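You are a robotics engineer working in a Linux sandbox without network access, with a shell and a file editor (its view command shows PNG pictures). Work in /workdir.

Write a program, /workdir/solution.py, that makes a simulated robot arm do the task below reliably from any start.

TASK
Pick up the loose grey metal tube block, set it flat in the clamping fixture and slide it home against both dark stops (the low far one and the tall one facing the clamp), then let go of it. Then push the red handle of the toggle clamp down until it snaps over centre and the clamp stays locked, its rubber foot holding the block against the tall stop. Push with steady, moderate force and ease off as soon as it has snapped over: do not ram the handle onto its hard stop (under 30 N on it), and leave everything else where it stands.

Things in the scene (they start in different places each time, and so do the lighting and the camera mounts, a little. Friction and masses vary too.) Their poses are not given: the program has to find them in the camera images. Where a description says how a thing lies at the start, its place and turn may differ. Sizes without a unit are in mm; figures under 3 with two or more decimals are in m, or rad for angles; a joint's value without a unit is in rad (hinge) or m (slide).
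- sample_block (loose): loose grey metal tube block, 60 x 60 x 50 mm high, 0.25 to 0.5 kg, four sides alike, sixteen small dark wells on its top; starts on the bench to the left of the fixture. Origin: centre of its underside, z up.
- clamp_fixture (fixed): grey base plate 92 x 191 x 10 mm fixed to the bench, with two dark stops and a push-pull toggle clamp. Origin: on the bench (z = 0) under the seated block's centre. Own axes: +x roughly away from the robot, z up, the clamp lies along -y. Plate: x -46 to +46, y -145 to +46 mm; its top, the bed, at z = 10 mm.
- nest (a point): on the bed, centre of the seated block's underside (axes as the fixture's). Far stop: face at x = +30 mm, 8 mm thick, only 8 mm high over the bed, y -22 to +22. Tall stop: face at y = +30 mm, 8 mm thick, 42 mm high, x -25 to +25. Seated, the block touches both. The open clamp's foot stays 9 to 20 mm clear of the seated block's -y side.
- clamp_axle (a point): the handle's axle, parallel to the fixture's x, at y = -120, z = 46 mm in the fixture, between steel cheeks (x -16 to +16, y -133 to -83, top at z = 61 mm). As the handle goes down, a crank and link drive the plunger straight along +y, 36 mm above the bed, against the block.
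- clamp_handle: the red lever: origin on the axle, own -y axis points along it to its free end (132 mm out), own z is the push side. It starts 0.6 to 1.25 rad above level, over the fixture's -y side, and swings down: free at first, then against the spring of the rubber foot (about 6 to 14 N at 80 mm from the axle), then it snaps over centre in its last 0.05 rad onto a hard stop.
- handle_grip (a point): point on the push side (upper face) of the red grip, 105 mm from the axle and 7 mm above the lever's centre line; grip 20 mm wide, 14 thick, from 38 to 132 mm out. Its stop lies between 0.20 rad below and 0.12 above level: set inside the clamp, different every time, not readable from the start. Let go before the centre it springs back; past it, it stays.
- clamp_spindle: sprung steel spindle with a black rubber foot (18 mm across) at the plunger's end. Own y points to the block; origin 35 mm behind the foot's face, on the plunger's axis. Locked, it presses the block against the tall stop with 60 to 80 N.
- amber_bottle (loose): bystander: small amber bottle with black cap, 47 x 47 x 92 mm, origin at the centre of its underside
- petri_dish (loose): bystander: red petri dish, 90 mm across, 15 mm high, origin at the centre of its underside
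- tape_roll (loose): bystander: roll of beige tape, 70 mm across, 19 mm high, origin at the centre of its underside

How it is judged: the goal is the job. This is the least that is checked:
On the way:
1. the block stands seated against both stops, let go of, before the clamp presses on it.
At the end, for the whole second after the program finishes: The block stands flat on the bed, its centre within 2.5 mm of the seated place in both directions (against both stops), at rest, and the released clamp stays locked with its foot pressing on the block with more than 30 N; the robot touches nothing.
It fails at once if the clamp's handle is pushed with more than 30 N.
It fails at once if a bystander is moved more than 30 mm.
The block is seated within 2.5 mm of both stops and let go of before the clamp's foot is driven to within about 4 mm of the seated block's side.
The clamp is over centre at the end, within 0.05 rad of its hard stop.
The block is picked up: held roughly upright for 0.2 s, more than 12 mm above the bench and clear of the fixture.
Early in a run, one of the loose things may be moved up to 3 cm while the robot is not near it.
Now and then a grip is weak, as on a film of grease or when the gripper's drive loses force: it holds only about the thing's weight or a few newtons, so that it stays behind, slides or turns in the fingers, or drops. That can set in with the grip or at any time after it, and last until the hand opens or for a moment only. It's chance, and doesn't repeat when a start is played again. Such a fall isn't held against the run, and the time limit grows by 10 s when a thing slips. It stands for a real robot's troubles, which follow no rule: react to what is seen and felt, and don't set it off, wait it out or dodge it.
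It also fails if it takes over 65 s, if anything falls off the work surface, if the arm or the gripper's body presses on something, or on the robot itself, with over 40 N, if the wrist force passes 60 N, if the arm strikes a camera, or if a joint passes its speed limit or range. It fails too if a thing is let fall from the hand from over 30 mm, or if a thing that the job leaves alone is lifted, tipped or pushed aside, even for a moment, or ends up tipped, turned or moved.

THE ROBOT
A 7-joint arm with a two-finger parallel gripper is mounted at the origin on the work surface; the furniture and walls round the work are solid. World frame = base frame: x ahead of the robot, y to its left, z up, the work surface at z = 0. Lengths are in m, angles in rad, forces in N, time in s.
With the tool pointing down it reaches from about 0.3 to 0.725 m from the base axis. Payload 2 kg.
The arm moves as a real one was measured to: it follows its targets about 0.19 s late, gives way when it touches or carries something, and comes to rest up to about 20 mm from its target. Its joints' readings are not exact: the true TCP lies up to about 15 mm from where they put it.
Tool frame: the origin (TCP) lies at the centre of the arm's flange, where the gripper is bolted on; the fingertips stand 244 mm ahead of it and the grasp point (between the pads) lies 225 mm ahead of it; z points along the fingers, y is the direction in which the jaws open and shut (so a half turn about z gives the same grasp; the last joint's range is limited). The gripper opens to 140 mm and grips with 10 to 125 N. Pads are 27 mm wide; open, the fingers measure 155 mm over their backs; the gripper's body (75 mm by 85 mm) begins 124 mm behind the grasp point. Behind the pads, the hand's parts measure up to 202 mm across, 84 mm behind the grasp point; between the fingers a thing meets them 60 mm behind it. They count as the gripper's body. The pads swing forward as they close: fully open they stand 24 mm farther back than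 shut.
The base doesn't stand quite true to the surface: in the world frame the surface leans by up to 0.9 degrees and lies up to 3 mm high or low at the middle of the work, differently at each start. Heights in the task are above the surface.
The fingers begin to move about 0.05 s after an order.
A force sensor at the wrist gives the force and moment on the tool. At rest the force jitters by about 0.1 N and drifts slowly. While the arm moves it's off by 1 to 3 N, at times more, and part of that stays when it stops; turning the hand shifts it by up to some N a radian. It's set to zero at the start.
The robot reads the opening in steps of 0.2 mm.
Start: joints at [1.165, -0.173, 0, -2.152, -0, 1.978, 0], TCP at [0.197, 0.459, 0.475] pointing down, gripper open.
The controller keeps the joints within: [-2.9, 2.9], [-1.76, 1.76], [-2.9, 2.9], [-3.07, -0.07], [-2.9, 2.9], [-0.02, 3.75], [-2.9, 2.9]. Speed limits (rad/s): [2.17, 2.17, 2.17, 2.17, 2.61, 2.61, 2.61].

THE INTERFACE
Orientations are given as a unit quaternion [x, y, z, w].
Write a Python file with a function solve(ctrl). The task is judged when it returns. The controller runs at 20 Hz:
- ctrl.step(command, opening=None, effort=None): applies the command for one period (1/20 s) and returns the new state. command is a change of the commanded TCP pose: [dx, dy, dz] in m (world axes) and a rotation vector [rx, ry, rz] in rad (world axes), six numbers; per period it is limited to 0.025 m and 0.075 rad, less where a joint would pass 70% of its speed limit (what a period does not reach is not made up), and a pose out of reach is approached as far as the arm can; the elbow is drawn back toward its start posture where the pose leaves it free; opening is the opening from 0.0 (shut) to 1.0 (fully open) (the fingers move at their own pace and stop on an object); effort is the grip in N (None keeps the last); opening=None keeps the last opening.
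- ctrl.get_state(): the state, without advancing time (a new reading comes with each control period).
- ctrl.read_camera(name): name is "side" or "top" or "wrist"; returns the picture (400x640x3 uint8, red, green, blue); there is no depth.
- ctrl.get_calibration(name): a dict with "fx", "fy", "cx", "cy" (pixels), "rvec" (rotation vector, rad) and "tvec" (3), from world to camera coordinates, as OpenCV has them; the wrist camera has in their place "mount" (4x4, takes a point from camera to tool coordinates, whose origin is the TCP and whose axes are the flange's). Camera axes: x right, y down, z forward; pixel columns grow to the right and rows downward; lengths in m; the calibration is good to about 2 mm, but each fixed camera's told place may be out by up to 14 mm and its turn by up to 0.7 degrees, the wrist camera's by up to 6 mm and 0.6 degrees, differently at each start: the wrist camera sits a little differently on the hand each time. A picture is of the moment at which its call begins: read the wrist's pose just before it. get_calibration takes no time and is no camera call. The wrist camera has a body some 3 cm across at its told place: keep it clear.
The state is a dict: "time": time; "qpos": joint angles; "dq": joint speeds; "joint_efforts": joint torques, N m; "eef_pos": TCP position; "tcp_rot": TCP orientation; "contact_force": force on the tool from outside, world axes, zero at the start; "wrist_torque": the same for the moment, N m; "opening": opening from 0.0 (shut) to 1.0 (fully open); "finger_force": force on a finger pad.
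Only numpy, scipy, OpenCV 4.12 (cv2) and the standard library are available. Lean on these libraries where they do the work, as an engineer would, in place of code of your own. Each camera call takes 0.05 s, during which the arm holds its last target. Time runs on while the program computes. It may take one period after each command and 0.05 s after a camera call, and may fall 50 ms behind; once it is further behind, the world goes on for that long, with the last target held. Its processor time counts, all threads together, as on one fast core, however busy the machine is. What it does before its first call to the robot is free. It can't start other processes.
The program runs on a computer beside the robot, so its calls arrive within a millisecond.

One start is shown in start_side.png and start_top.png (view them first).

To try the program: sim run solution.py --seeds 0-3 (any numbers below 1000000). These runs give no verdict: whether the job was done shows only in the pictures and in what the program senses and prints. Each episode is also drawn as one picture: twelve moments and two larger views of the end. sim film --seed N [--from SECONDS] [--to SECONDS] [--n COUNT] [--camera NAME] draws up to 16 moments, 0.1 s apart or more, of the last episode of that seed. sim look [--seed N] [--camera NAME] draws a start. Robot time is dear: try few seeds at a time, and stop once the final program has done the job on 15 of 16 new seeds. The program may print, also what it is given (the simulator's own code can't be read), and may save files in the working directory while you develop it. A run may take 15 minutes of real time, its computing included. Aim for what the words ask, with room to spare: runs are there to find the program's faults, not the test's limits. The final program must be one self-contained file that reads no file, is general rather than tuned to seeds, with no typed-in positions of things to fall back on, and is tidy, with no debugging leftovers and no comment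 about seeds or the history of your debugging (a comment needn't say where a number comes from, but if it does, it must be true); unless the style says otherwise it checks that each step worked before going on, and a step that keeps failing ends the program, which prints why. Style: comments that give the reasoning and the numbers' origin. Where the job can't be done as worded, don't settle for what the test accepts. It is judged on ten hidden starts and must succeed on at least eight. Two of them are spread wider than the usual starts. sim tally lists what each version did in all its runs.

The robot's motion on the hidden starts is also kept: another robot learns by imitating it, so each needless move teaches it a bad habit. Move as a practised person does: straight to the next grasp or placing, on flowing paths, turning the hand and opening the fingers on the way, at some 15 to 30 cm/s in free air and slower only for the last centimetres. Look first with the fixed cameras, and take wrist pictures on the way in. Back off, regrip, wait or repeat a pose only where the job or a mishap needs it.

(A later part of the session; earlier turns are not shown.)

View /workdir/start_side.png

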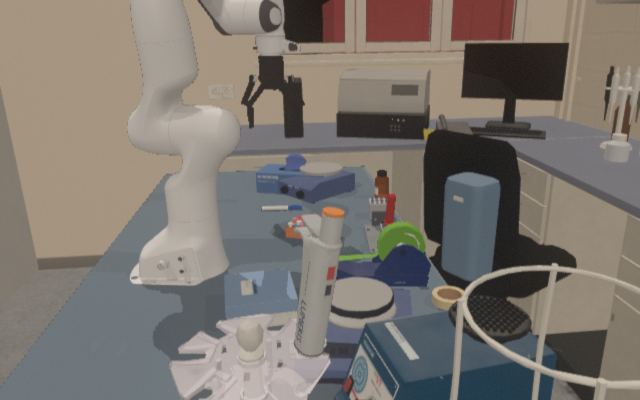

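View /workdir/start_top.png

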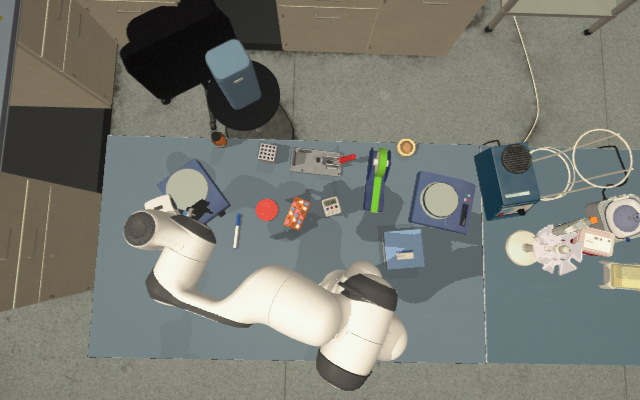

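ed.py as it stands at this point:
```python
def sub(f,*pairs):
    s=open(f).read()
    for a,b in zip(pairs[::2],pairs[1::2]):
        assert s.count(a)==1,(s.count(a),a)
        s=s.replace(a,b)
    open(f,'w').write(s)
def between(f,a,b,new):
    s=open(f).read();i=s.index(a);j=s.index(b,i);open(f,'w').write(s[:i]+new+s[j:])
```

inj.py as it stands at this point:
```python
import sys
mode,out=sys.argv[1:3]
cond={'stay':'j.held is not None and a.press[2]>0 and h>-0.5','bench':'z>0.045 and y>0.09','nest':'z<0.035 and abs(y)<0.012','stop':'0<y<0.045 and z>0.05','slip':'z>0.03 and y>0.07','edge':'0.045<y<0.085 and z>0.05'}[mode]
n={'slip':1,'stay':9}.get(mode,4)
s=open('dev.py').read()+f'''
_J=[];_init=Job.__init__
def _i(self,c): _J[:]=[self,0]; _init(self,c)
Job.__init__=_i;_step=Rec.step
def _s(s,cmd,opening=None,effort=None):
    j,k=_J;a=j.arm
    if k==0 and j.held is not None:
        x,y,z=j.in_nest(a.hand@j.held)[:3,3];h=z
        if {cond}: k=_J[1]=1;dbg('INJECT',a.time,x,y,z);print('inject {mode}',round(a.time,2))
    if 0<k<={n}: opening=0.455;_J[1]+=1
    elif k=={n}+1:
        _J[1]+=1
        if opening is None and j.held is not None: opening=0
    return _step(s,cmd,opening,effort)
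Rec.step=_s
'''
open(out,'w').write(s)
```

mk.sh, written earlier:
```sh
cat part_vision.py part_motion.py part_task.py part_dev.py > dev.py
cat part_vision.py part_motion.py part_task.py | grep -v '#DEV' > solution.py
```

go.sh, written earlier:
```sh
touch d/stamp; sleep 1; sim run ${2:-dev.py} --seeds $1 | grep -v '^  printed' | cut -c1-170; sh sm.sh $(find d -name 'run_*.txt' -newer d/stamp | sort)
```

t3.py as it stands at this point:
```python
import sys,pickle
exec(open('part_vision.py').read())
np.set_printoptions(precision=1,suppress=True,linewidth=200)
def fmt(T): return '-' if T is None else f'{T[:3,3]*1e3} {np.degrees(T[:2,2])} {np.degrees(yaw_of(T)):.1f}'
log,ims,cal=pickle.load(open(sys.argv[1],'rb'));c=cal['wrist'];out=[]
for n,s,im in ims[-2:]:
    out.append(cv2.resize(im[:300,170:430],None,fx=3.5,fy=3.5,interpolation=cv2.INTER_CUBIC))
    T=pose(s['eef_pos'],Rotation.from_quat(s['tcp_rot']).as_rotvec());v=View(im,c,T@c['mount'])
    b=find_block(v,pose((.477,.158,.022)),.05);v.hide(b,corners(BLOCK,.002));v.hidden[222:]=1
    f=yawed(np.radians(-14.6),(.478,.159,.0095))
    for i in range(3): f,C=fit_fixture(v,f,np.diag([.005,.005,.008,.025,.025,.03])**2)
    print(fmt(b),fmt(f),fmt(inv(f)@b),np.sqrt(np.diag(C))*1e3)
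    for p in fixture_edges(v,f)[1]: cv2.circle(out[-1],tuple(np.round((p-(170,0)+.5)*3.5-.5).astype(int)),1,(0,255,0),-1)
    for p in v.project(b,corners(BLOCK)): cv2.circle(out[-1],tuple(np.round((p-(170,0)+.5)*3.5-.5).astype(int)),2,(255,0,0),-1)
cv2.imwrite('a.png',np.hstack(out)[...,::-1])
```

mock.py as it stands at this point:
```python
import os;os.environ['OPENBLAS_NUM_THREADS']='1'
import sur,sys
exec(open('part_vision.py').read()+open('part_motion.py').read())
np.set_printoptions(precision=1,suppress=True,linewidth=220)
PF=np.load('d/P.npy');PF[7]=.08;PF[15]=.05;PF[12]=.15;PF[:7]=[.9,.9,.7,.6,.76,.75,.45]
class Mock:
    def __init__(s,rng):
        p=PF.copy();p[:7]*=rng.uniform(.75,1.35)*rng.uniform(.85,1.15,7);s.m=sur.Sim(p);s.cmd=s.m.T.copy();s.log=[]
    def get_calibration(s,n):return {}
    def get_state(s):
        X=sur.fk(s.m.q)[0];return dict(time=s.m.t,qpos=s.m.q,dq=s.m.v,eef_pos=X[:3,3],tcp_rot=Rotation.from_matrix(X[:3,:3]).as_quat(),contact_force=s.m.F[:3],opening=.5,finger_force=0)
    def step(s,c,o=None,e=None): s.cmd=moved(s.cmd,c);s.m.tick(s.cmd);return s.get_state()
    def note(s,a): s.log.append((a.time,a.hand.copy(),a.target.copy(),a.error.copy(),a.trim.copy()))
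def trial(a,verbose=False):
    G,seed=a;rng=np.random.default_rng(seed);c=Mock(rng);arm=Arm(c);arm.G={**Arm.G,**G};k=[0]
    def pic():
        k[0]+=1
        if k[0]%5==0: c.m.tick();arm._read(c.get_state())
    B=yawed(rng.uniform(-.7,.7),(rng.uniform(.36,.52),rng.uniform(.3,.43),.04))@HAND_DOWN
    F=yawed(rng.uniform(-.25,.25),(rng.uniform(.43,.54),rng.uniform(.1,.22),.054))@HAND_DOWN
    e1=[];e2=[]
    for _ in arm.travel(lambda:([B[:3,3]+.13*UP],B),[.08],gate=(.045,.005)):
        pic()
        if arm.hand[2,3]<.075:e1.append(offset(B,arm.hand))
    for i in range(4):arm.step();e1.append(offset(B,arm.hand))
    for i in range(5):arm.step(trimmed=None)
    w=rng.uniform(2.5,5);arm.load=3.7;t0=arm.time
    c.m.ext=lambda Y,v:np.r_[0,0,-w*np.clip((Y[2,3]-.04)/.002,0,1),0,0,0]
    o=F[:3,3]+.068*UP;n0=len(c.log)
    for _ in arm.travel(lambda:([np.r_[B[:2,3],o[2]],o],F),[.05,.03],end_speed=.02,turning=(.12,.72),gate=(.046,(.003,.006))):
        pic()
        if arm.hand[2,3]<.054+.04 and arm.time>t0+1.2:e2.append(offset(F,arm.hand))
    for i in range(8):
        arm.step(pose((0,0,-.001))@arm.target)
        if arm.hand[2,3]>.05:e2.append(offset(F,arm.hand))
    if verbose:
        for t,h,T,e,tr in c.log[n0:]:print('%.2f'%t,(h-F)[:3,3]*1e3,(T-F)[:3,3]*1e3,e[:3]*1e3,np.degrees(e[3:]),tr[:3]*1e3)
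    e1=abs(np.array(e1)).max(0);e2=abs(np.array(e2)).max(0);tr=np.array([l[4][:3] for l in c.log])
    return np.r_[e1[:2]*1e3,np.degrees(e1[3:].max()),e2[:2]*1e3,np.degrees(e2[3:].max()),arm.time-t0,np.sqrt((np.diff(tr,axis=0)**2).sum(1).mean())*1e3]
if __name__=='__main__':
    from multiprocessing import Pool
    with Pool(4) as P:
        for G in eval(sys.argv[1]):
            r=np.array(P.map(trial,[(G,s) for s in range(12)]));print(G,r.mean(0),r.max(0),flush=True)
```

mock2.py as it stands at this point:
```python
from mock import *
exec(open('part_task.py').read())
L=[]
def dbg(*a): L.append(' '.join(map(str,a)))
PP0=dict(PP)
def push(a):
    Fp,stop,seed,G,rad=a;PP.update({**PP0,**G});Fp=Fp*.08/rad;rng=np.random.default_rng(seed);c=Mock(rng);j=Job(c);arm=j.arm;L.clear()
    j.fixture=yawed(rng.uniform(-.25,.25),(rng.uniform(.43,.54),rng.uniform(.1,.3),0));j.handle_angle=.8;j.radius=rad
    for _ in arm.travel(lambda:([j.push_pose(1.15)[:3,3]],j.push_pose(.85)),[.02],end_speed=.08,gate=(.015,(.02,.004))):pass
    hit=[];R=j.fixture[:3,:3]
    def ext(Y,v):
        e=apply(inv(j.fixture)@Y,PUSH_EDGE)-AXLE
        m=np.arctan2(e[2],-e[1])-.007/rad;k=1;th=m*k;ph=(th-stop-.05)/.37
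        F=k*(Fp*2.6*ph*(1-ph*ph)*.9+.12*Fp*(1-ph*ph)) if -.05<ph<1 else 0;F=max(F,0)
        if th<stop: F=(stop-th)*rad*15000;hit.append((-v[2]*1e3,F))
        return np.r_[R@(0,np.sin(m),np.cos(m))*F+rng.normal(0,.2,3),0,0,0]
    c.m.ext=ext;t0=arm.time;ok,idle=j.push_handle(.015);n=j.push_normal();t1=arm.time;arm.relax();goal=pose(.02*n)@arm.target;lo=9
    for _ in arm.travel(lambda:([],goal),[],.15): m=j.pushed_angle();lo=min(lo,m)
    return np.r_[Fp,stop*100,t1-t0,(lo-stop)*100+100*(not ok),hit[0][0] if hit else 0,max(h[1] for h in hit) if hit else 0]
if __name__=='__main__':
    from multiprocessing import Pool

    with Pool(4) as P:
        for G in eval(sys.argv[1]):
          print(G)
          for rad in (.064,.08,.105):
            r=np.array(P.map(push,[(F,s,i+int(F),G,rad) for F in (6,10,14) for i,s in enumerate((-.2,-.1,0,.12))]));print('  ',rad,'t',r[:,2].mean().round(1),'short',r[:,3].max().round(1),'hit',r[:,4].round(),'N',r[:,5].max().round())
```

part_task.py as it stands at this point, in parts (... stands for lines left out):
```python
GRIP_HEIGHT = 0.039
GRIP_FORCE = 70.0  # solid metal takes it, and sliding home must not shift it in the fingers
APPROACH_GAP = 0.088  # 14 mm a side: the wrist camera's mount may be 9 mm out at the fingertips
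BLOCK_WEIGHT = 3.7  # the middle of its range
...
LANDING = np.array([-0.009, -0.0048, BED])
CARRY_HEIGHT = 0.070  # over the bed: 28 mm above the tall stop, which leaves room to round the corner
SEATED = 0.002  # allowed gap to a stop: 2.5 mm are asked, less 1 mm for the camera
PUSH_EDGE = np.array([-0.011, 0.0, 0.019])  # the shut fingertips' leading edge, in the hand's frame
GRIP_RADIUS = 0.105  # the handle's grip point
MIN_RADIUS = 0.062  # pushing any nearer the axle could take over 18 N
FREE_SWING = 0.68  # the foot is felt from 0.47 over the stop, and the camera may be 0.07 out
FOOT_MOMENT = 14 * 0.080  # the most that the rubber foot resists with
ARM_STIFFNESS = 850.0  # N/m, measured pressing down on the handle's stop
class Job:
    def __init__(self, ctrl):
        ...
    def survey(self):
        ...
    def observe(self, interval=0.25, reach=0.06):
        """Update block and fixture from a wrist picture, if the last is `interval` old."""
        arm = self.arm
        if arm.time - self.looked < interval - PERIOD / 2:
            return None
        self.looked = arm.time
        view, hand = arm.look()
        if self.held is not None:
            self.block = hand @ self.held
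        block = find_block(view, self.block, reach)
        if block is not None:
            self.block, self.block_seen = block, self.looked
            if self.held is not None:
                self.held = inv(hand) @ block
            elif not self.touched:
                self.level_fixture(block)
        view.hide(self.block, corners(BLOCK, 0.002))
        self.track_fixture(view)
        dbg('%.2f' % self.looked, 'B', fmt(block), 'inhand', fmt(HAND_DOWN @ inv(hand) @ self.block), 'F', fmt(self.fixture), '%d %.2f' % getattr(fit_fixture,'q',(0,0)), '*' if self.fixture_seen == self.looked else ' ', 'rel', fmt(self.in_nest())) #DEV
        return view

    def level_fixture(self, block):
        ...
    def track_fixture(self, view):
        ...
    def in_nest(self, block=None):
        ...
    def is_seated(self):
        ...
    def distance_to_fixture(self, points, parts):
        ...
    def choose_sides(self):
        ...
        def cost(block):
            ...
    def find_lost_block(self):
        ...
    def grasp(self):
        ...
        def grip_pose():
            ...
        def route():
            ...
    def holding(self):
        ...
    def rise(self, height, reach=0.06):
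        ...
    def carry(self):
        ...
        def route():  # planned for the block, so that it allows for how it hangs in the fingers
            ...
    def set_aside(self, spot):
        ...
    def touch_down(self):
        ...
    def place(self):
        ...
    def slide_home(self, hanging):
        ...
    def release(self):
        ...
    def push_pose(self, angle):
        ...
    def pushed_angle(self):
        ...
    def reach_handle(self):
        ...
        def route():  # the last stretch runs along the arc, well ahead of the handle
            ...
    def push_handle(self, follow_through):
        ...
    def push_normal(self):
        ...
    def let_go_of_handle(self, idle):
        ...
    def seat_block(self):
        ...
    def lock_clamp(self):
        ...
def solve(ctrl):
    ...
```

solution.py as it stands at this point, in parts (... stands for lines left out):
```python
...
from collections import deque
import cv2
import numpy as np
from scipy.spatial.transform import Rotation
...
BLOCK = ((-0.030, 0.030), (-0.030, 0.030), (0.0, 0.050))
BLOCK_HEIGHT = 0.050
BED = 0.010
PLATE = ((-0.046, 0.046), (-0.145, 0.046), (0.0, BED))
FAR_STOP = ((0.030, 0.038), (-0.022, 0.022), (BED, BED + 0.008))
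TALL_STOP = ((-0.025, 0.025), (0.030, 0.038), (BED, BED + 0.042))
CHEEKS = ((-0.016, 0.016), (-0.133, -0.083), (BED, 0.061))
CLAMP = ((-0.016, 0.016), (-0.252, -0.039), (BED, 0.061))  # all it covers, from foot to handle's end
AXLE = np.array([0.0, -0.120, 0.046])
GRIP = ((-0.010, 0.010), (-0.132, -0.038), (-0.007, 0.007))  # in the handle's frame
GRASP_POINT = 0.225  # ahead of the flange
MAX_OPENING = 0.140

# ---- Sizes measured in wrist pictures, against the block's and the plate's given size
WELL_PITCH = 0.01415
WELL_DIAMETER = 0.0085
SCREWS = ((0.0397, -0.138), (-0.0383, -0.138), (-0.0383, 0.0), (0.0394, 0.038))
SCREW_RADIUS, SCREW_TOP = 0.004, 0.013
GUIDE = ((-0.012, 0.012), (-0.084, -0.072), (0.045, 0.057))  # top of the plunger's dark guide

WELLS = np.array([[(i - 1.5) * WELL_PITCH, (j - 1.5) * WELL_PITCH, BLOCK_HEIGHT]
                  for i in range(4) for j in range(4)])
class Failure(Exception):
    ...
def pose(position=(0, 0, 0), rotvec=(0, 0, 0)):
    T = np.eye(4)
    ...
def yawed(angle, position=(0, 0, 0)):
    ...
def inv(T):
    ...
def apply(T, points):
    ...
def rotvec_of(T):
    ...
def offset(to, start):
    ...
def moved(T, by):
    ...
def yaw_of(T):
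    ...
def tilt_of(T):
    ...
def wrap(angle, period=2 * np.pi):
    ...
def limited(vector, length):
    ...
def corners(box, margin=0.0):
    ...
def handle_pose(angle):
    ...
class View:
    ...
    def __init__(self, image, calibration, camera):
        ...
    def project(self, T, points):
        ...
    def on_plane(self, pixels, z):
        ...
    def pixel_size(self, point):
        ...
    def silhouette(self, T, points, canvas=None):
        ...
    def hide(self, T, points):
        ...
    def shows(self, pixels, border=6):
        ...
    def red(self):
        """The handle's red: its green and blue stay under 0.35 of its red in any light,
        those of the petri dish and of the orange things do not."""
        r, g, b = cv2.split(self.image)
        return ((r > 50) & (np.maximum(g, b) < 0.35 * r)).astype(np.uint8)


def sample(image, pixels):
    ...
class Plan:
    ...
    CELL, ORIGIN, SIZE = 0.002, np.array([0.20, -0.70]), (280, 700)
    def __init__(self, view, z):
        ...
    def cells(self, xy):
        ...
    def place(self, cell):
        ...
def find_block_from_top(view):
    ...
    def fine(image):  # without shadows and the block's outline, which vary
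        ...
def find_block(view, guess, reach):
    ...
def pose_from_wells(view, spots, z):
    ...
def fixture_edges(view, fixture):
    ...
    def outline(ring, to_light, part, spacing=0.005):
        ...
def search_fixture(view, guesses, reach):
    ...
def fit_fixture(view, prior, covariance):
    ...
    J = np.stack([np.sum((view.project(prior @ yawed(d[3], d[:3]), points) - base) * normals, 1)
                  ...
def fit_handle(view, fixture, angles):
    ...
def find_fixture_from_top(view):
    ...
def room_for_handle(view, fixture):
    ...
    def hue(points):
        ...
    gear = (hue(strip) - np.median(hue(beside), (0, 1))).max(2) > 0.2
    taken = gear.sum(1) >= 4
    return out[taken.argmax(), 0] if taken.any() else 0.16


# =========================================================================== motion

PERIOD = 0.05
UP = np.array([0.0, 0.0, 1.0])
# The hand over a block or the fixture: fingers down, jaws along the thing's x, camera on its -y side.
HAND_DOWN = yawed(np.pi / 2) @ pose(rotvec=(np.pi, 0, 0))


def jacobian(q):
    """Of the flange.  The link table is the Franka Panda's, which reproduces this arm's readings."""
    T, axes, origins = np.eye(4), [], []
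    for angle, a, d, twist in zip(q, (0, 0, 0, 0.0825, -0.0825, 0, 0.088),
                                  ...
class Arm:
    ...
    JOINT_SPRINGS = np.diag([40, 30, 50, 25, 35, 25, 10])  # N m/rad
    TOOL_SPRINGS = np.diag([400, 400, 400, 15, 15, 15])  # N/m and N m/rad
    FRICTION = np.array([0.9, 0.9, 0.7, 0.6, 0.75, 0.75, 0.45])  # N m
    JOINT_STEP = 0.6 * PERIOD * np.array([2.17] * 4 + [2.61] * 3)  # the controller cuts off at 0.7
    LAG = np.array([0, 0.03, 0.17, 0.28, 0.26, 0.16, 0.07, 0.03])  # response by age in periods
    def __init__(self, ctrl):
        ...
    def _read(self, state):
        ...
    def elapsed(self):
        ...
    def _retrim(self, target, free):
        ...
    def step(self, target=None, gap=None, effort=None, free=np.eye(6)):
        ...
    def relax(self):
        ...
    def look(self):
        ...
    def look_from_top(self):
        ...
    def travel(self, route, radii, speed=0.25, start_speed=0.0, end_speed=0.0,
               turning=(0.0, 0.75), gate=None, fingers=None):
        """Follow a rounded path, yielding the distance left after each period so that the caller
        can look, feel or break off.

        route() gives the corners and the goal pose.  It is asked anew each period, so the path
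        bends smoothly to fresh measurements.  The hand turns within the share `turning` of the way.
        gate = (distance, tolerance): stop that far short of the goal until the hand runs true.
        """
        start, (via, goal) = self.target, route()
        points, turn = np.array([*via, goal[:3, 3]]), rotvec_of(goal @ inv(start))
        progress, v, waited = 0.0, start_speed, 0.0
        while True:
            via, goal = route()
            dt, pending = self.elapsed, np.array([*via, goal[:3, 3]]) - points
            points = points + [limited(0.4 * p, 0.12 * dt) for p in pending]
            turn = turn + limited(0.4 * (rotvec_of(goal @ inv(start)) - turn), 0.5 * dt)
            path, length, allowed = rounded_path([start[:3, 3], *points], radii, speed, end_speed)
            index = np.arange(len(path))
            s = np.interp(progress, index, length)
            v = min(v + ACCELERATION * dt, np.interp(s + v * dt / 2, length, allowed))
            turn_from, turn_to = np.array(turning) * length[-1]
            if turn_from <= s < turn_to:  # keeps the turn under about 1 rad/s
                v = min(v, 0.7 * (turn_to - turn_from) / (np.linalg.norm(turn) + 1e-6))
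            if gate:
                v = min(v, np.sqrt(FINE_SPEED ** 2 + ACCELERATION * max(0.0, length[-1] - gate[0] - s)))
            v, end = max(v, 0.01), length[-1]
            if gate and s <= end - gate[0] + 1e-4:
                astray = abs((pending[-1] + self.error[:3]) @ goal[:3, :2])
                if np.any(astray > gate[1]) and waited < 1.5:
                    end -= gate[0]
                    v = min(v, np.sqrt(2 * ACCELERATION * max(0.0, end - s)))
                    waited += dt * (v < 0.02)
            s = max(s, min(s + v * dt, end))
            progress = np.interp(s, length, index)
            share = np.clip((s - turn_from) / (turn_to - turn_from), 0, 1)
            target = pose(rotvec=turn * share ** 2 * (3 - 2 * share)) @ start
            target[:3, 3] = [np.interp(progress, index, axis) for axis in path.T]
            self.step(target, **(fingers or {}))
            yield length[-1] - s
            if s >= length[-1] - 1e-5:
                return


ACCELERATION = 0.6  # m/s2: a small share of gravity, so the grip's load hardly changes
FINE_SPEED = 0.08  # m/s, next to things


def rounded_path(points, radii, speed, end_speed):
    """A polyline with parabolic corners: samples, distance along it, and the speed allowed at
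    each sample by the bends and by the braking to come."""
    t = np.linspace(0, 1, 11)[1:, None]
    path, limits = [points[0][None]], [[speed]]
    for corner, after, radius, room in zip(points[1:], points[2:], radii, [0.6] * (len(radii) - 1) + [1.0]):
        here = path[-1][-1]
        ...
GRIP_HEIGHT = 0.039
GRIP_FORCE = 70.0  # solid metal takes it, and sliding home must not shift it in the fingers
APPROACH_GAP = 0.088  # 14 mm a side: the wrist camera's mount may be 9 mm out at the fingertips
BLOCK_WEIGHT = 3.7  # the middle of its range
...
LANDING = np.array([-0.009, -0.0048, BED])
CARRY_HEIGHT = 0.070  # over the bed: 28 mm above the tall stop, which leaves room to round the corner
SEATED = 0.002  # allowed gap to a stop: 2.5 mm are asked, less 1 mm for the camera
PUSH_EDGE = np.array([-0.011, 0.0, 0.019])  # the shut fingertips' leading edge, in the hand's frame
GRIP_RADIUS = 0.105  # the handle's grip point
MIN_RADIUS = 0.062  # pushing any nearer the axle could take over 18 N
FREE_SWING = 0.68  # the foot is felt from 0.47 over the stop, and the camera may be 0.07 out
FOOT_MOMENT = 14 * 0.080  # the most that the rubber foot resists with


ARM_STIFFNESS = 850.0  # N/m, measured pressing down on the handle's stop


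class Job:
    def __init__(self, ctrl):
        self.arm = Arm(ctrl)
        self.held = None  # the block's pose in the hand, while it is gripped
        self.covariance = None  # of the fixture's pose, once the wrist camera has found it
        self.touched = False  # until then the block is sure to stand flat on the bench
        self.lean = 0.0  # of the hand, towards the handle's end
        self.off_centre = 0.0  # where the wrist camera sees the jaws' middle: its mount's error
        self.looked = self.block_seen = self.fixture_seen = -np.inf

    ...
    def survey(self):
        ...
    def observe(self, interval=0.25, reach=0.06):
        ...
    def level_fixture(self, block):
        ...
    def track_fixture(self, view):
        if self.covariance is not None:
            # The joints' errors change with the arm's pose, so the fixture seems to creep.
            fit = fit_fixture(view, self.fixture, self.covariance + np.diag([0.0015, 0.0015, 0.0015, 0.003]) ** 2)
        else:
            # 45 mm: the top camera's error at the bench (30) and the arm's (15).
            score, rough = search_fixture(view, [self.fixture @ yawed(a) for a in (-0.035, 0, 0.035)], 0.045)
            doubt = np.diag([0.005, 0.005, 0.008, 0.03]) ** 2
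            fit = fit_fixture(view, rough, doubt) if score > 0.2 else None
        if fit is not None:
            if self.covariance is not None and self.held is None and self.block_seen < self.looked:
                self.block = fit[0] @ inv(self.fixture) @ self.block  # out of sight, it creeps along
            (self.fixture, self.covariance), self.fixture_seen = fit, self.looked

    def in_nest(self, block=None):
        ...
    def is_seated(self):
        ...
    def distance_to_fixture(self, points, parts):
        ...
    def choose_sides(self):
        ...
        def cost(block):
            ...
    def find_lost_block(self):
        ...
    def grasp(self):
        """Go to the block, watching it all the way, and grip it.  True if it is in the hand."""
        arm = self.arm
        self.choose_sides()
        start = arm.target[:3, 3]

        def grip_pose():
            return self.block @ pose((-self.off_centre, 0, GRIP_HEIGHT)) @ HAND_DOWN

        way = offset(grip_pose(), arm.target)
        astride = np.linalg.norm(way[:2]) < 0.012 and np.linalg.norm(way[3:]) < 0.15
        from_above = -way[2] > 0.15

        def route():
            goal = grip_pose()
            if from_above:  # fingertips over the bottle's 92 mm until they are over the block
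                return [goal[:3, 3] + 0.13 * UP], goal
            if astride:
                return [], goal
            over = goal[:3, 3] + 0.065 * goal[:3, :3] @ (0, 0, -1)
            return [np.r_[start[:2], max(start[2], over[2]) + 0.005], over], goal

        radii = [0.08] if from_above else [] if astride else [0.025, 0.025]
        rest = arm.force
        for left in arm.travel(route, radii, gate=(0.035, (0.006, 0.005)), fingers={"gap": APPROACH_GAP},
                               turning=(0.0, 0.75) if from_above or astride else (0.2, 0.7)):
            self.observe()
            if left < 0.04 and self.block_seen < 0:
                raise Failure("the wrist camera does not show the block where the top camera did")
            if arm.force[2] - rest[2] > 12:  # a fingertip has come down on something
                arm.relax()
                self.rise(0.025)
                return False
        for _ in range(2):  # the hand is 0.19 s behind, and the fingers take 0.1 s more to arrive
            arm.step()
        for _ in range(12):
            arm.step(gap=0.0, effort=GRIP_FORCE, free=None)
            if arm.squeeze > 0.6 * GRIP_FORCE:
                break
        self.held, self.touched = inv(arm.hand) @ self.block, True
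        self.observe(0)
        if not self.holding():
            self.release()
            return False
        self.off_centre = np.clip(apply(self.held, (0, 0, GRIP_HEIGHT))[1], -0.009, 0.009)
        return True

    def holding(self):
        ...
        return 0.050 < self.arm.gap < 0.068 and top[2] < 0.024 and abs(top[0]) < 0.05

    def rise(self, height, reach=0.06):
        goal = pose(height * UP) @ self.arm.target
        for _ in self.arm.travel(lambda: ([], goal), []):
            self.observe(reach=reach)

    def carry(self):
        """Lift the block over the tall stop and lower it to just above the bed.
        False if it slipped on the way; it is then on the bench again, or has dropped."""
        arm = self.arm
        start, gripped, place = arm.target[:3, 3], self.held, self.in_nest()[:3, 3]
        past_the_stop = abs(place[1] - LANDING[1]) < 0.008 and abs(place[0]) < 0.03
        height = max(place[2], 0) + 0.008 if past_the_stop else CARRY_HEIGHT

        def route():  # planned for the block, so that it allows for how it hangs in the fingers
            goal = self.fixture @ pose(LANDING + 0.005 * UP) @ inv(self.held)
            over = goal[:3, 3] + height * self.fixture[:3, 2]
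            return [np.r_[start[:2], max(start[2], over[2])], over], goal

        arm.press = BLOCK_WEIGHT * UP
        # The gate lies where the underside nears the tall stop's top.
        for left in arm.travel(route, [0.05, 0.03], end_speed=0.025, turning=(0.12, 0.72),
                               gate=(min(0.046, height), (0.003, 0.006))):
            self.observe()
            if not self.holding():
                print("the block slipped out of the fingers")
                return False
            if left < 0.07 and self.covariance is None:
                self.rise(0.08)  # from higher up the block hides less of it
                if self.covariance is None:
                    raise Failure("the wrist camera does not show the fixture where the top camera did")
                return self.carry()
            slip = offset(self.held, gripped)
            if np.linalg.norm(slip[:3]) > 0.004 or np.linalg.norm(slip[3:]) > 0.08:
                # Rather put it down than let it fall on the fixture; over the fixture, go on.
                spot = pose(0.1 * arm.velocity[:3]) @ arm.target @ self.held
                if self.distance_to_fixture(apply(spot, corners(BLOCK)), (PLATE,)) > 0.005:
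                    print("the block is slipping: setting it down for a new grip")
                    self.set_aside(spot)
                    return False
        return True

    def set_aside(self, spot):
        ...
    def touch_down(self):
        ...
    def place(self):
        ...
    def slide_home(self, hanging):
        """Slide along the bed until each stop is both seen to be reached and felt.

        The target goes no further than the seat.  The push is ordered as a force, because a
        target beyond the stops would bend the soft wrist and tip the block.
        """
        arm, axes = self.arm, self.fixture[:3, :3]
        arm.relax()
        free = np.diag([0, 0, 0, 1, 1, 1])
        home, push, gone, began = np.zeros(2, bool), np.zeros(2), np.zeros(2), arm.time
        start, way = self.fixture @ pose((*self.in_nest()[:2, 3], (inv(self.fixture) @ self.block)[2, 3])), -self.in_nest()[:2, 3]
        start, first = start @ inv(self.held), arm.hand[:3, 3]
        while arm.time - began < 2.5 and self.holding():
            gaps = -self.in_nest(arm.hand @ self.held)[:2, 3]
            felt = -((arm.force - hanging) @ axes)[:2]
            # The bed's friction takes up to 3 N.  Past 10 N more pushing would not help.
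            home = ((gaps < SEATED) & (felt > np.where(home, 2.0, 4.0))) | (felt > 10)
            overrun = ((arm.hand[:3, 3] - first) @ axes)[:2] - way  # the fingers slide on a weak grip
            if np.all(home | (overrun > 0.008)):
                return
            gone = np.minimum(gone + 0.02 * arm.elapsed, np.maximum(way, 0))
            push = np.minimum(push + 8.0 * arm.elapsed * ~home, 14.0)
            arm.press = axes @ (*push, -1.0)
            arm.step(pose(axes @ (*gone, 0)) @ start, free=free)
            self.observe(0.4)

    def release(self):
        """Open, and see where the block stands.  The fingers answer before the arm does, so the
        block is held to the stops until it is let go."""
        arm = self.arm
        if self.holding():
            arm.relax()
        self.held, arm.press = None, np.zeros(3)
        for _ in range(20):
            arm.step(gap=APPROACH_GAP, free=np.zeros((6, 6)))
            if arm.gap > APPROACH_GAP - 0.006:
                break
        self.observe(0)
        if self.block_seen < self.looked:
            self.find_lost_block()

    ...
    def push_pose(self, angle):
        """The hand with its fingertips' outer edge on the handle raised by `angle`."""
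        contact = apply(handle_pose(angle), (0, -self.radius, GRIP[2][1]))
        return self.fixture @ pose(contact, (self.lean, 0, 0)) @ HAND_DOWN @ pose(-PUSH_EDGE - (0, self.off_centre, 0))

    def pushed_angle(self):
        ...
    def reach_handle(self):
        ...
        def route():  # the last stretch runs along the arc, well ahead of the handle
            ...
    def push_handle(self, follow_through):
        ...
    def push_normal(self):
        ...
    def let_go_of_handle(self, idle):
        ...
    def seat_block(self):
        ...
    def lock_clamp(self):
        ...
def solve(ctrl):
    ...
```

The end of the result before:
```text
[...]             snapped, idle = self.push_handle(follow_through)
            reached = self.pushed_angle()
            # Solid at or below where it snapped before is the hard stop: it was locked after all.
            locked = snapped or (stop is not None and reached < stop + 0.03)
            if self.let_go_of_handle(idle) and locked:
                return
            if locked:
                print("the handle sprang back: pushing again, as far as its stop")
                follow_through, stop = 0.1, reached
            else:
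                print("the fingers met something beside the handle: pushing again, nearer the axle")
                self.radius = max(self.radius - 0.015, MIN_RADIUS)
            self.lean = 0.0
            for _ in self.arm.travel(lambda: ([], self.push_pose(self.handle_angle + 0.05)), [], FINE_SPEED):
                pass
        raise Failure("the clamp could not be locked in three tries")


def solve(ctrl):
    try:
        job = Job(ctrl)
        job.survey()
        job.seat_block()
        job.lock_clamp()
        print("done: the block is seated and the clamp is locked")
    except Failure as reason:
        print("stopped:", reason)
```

```bash
cd /workdir && cat > e_final.py <<'EOF'
from ed import *
sub('part_vision.py',
'''        """The handle's red: its green and blue stay under 0.35 of its red in any light,
        those of the petri dish and of the orange things do not."""''',
'''        """The handle's red: its green and blue stay under 0.35 of its red, lit or shaded.
        The petri dish passes too in some light, so callers also check size and shape."""''',
'''# ---- Sizes measured in wrist pictures, against the block's and the plate's given size
WELL_PITCH = 0.01415
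''','''# ---- Sizes measured in wrist pictures, against the block's and the plate's given size
WELL_PITCH = 0.01415  # with it the block's underside and the plate's come out level
''')
sub('part_motion.py',
'''ACCELERATION = 0.6  # m/s2: a small share of gravity, so the grip's load hardly changes
FINE_SPEED = 0.08  # m/s, next to things


''','',
'''PERIOD = 0.05
''','''PERIOD = 0.05
ACCELERATION = 0.6  # m/s2: a small share of gravity, so the grip's load hardly changes
FINE_SPEED = 0.08  # m/s, next to things
''',
'''                if np.any(astray > gate[1]) and waited < 1.5:''',
'''                askew = np.linalg.norm(self.error[3:]) > 0.1  # puts a corner of the block 4 mm out
                if (askew or np.any(astray > gate[1])) and waited < 1.5:''')
sub('part_task.py',
'''resists with


ARM_STIFFNESS''','''resists with
ARM_STIFFNESS''',
"self.looked = self.block_seen = self.fixture_seen = -np.inf\n","self.looked = self.block_seen = -np.inf\n        self.unloaded = 0.0  # the upward force read with an empty hand, just before a grip\n",
"(self.fixture, self.covariance), self.fixture_seen = fit, self.looked","self.fixture, self.covariance = fit",
"'*' if self.fixture_seen == self.looked else ' ', ","",
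'''        self.held, self.touched = inv(arm.hand) @ self.block, True
''','''        self.held, self.touched = inv(arm.hand) @ self.block, True
''',
'''        for _ in range(2):  # the hand is 0.19 s behind''','''        self.unloaded = arm.force[2]
        for _ in range(2):  # the hand is 0.19 s behind''',
'''    def carry(self):''','''    def carry(self, tries=3):''',
'''                return self.carry()
''','''                return self.carry(tries)
            # 8 N up on top of the block's weight are well beyond the sensor's error in motion.
            if left < min(0.05, height) and arm.force[2] - self.unloaded > 8:
                arm.relax()
                self.rise(0.02)
                if tries == 1:
                    raise Failure("the block keeps meeting something on its way down")
                print("the block met something on its way down: aiming again")
                return self.carry(tries - 1)
''',
'''        start, way = self.fixture @ pose((*self.in_nest()[:2, 3], (inv(self.fixture) @ self.block)[2, 3])), -self.in_nest()[:2, 3]
        start, first = start @ inv(self.held), arm.hand[:3, 3]
''','''        landed = self.in_nest()[:3, 3]
        way, first = -landed[:2], arm.hand[:3, 3]
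        start = self.fixture @ pose(landed + BED * UP) @ inv(self.held)  # flat and square, where it is
''',
'''        return self.fixture @ pose(contact, (self.lean, 0, 0)) @ HAND_DOWN @ pose(-PUSH_EDGE - (0, self.off_centre, 0))''',
'''        edge = PUSH_EDGE + (0, self.off_centre, 0)
        return self.fixture @ pose(contact, (self.lean, 0, 0)) @ HAND_DOWN @ pose(-edge)''',
'''            fit = fit_fixture(view, self.fixture, self.covariance + np.diag([0.0015, 0.0015, 0.0015, 0.003]) ** 2)''',
'''            creep = np.diag([0.0015, 0.0015, 0.0015, 0.003]) ** 2
            fit = fit_fixture(view, self.fixture, self.covariance + creep)''',
'''        """Open, and see where the block stands.  The fingers answer before the arm does, so the
        block is held to the stops until it is let go."""''',
'''        """Open, and see where the block stands.  The fingers answer before the arm does, so the
        push is still on the block as they part."""''',
)
EOF
python3 e_final.py && sh mk.sh && python3 -m pyflakes solution.py; awk 'length>112{print FILENAME": "FNR": "length}' solution.py; python3 - <<'EOF'
import re
s=open('/workdir/solution.py').read()
for n in set(re.findall(r'^(?:def |class |    def )(\w+)',s,re.M))|set(re.findall(r'^\s*([A-Z_]+) =',s,re.M)):
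    if len(re.findall(r'\b'+n+r'\b',s))<2: print('unused',n)
print('dbg' in s,'note' in s)
EOF
python3 inj.py edge inj_edge.py; sh go.sh 112 inj_edge.py
```

```text
solution.py: 985: 114
False False
seed 112: ran (8.17 s, 0.33 s of it while the program computed)
  peaks (forces smoothed over 0.04 s; joint_speed as a share of its limit): {'wrist_N': 11.28, 'joint_speed': 0.49}
    inject edge 4.12
    the block slipped out of the fingers
    stopped: the block has dropped and its wells show nowhere: it may lie on its side
    d/run_26_0573 end 6.88
seed 112 drawn, picture: /workdir/pics/film_29_112.png
1 run
== d/run_26_0573.txt
top [464. 356.   0.] [0. 0.] 10.0 [473.7 181.9  -0. ] [0. 0.] -14.0 0.950 0.105;search 0.0;search 0.0;search 0.0;search 0.0;search 0.0;search 0.0;search 0.332;
peak :
```

View /workdir/pics/film_29_112.png

```bash
cd /workdir && sed -n 985p solution.py; cat d/run_26_0573.txt | cut -c1-220 | tail -22
```

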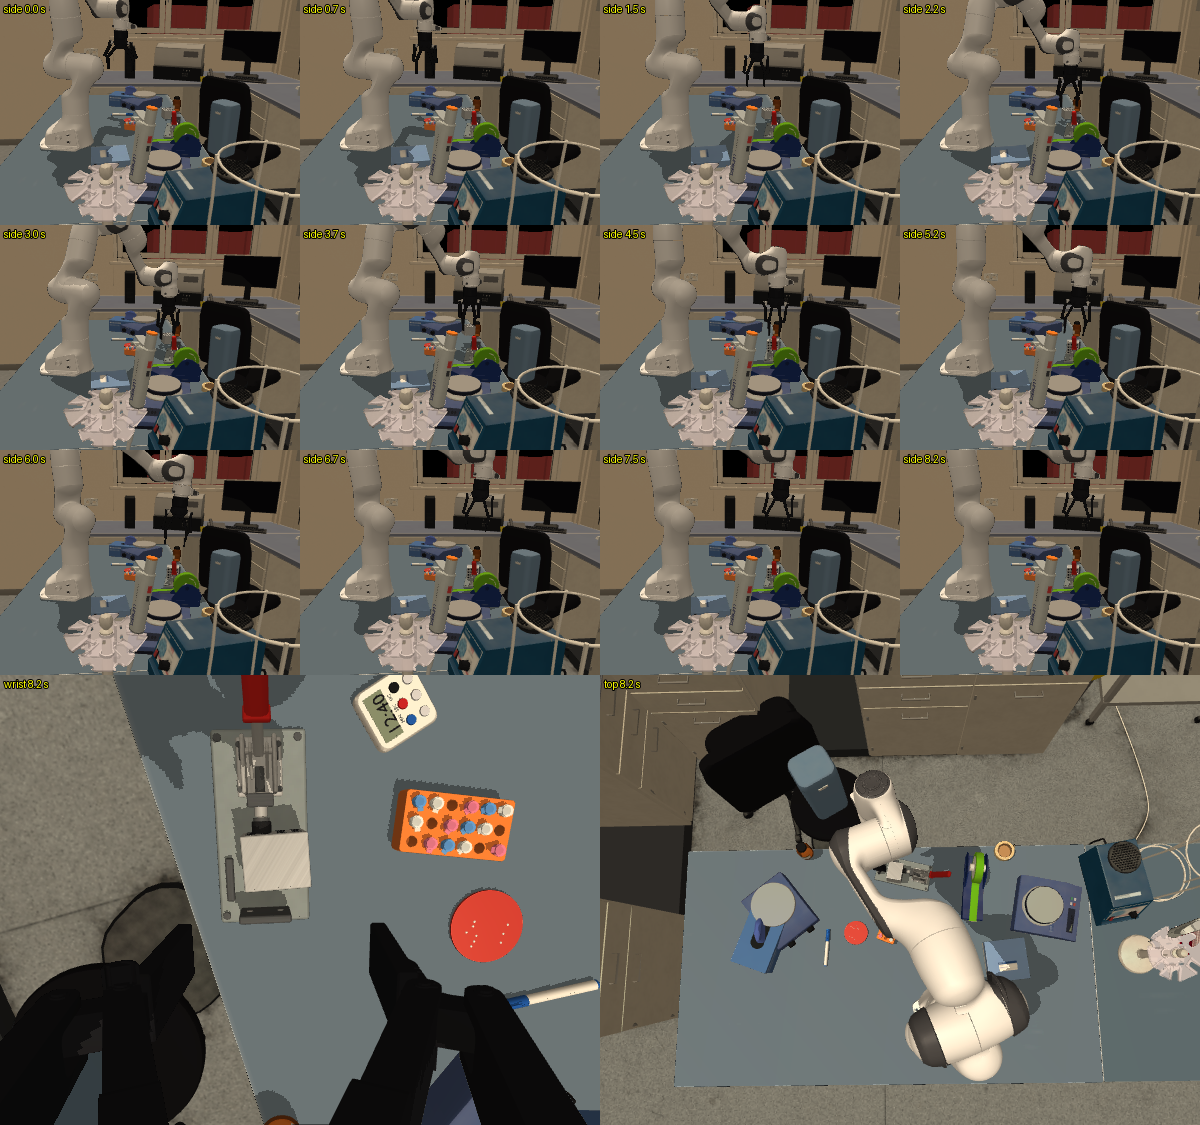

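```text
                raise Failure("the handle gave no resistance: the fingers missed it or the foot missed the block")
1.62 B [471.8 336.2   2.9] [-1.2 -0.6] 10.0 inhand [  45.1  -24.1 -181.8] [ 0.2 -0.9] 3.9 F [473.7 181.9   2.8] [-1.4 -0.1] -14.0 0 0.00 rel [-39.2 149.3 -10. ] [ 0.3 -0.5] 24.0
search 0.3320465064347074
1.87 B [469.7 336.7   1.7] [-1.7 -0.1] 9.7 inhand [  10.5   -6.7 -140.8] [-0.5  0.1] 0.2 F [477.2 160.1  -1.8] [-1.5 -0.1] -14.5 22 0.92 rel [-51.4 169.1  -6.5] [-0.1 -0. ] 24.2
2.12 B [468.2 337.1   2.5] [-2.   0.4] 9.7 inhand [ -5.9   4.1 -92.3] [-0.4  0.4] -0.2 F [474.7 160.7  -3.7] [-1.8  0.2] -14.6 22 1.00 rel [-50.5 169.1  -3. ] [-0.3  0.2] 24.3
2.37 B [467.2 337.9   3.7] [-1.8  0.3] 9.8 inhand [ -2.1  -0.1 -62.5] [-0.1  0. ] -0.6 F [474.7 160.7  -3.7] [-1.8  0.3] -14.6 22 1.00 rel [-51.6 169.6  -1.5] [-0.1  0.1] 24.4
2.62 B [467.3 337.8   4.3] [-1.9  0.3] 9.8 inhand [ -0.4   0.1 -45.8] [-0.  -0.1] -0.4 F [474.7 160.7  -3.7] [-1.8  0.3] -14.6 22 1.00 rel [-51.5 169.6  -0.8] [-0.  0.] 24.3
3.07 B [463.2 337.6   5.6] [-1.8  0.4] 11.6 inhand [ -4.1  -2.6 -38.3] [0.1 0.3] 1.5 F [474.7 160.7  -3.7] [-1.8  0.3] -14.6 22 1.00 rel [-55.3 168.3   0.6] [0.  0.1] 26.1
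3.32 B [462.8 336.5   6.8] [-1.7  0.5] 11.6 inhand [ -4.2  -2.6 -38.4] [0.2 0.2] 1.5 F [474.7 160.7  -3.7] [-1.8  0.3] -14.6 22 1.00 rel [-55.4 167.2   1.8] [0.  0.2] 26.2
3.57 B [465.1 333.6  32.6] [-1.6  0.8] 11.3 inhand [ -4.1  -2.5 -38.4] [0.1 0.2] 1.5 F [474.7 160.7  -3.7] [-1.8  0.3] -14.6 22 1.00 rel [-51.6 165.   27.5] [0.  0.6] 25.8
3.82 B [470.1 311.1  75.5] [-2.   0.4] 6.2 inhand [ -4.   -2.7 -38.3] [-0.   0.3] 1.5 F [474.7 160.7  -3.7] [-1.8  0.3] -14.6 51 0.33 rel [-39.7 144.6  70.1] [-0.2  0.1] 20.7
4.07 B [471.6 250.1  82.5] [-1.9  0.4] -5.2 inhand [ -3.9  -2.5 -38.4] [-0.1  0.2] 1.5 F [474.7 160.7  -3.7] [-1.8  0.3] -14.6 52 0.35 rel [-22.8  86.   76.7] [-0.1  0.1] 9.4
INJECT 4.1167 -0.02001081266455701 0.07283696975293052 0.07576741286172588
4.32 B [474.9 192.8  58.4] [-8.  -2.4] -13.0 inhand [  1.6  -2.  -61.6] [-5.3 -3.8] 1.7 F [476.5 160.6   1.8] [-1.8  0.3] -14.6 15 0.47 rel [-7.8 31.  46.7] [-5.3 -4.2] 1.6
4.82 B - inhand [  3.1  36.1 -51.2] [-8.5 -6.8] 3.4 F [476.9 162.    3.2] [-1.8  0.3] -14.6 38 0.47 rel [-7.8 31.  46.7] [-5.3 -4.2] 1.6
4.87 B - inhand [   4.    38.3 -100.8] [-8.6 -6.9] 3.4 F [476.7 162.2   3.5] [-1.8  0.3] -14.5 37 0.59 rel [-9.5 30.8 -4.8] [-5.3 -4.2] 1.6
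5.12 B - inhand [   5.3   39.7 -100.7] [-9.  -7.3] 3.3 F [476.9 162.1   4.3] [-1.8  0.3] -14.5 38 0.58 rel [-9.5 30.8 -4.8] [-5.3 -4.2] 1.6
5.37 B - inhand [   4.    37.5 -128.6] [-9.5 -7.4] 3.3 F [476.9 161.7   4.8] [-1.8  0.3] -14.5 39 0.59 rel [-9.5 30.8 -4.8] [-5.3 -4.2] 1.6
5.62 B - inhand [   8.9   34.4 -168.3] [-9.5 -6.8] 3.0 F [477.2 160.2   3.9] [-1.8  0.3] -14.5 39 0.59 rel [-9.5 30.8 -4.8] [-5.3 -4.2] 1.6
5.87 B - inhand [   8.6   37.8 -180.3] [-9.4 -6.7] 3.1 F [477.4 160.    2.7] [-1.8  0.3] -14.6 38 0.58 rel [-9.5 30.8 -4.8] [-5.3 -4.2] 1.6
6.12 B - inhand [  11.3   37.4 -185.1] [-9.6 -7. ] 2.8 F [477.8 160.    2.8] [-1.8  0.3] -14.6 38 0.58 rel [-9.5 30.8 -4.8] [-5.3 -4.2] 1.6
6.37 B - inhand [  11.7   37.8 -219.1] [-9.6 -7. ] 2.8 F [478.  158.8   3.4] [-1.8  0.3] -14.6 45 0.62 rel [-9.5 30.8 -4.8] [-5.3 -4.2] 1.6
6.62 B - inhand [  13.3   37.7 -253.7] [-9.4 -6.7] 2.8 F [478.1 157.9   2.7] [-1.8  0.3] -14.7 46 0.59 rel [-9.5 30.8 -4.8] [-5.3 -4.2] 1.6
```

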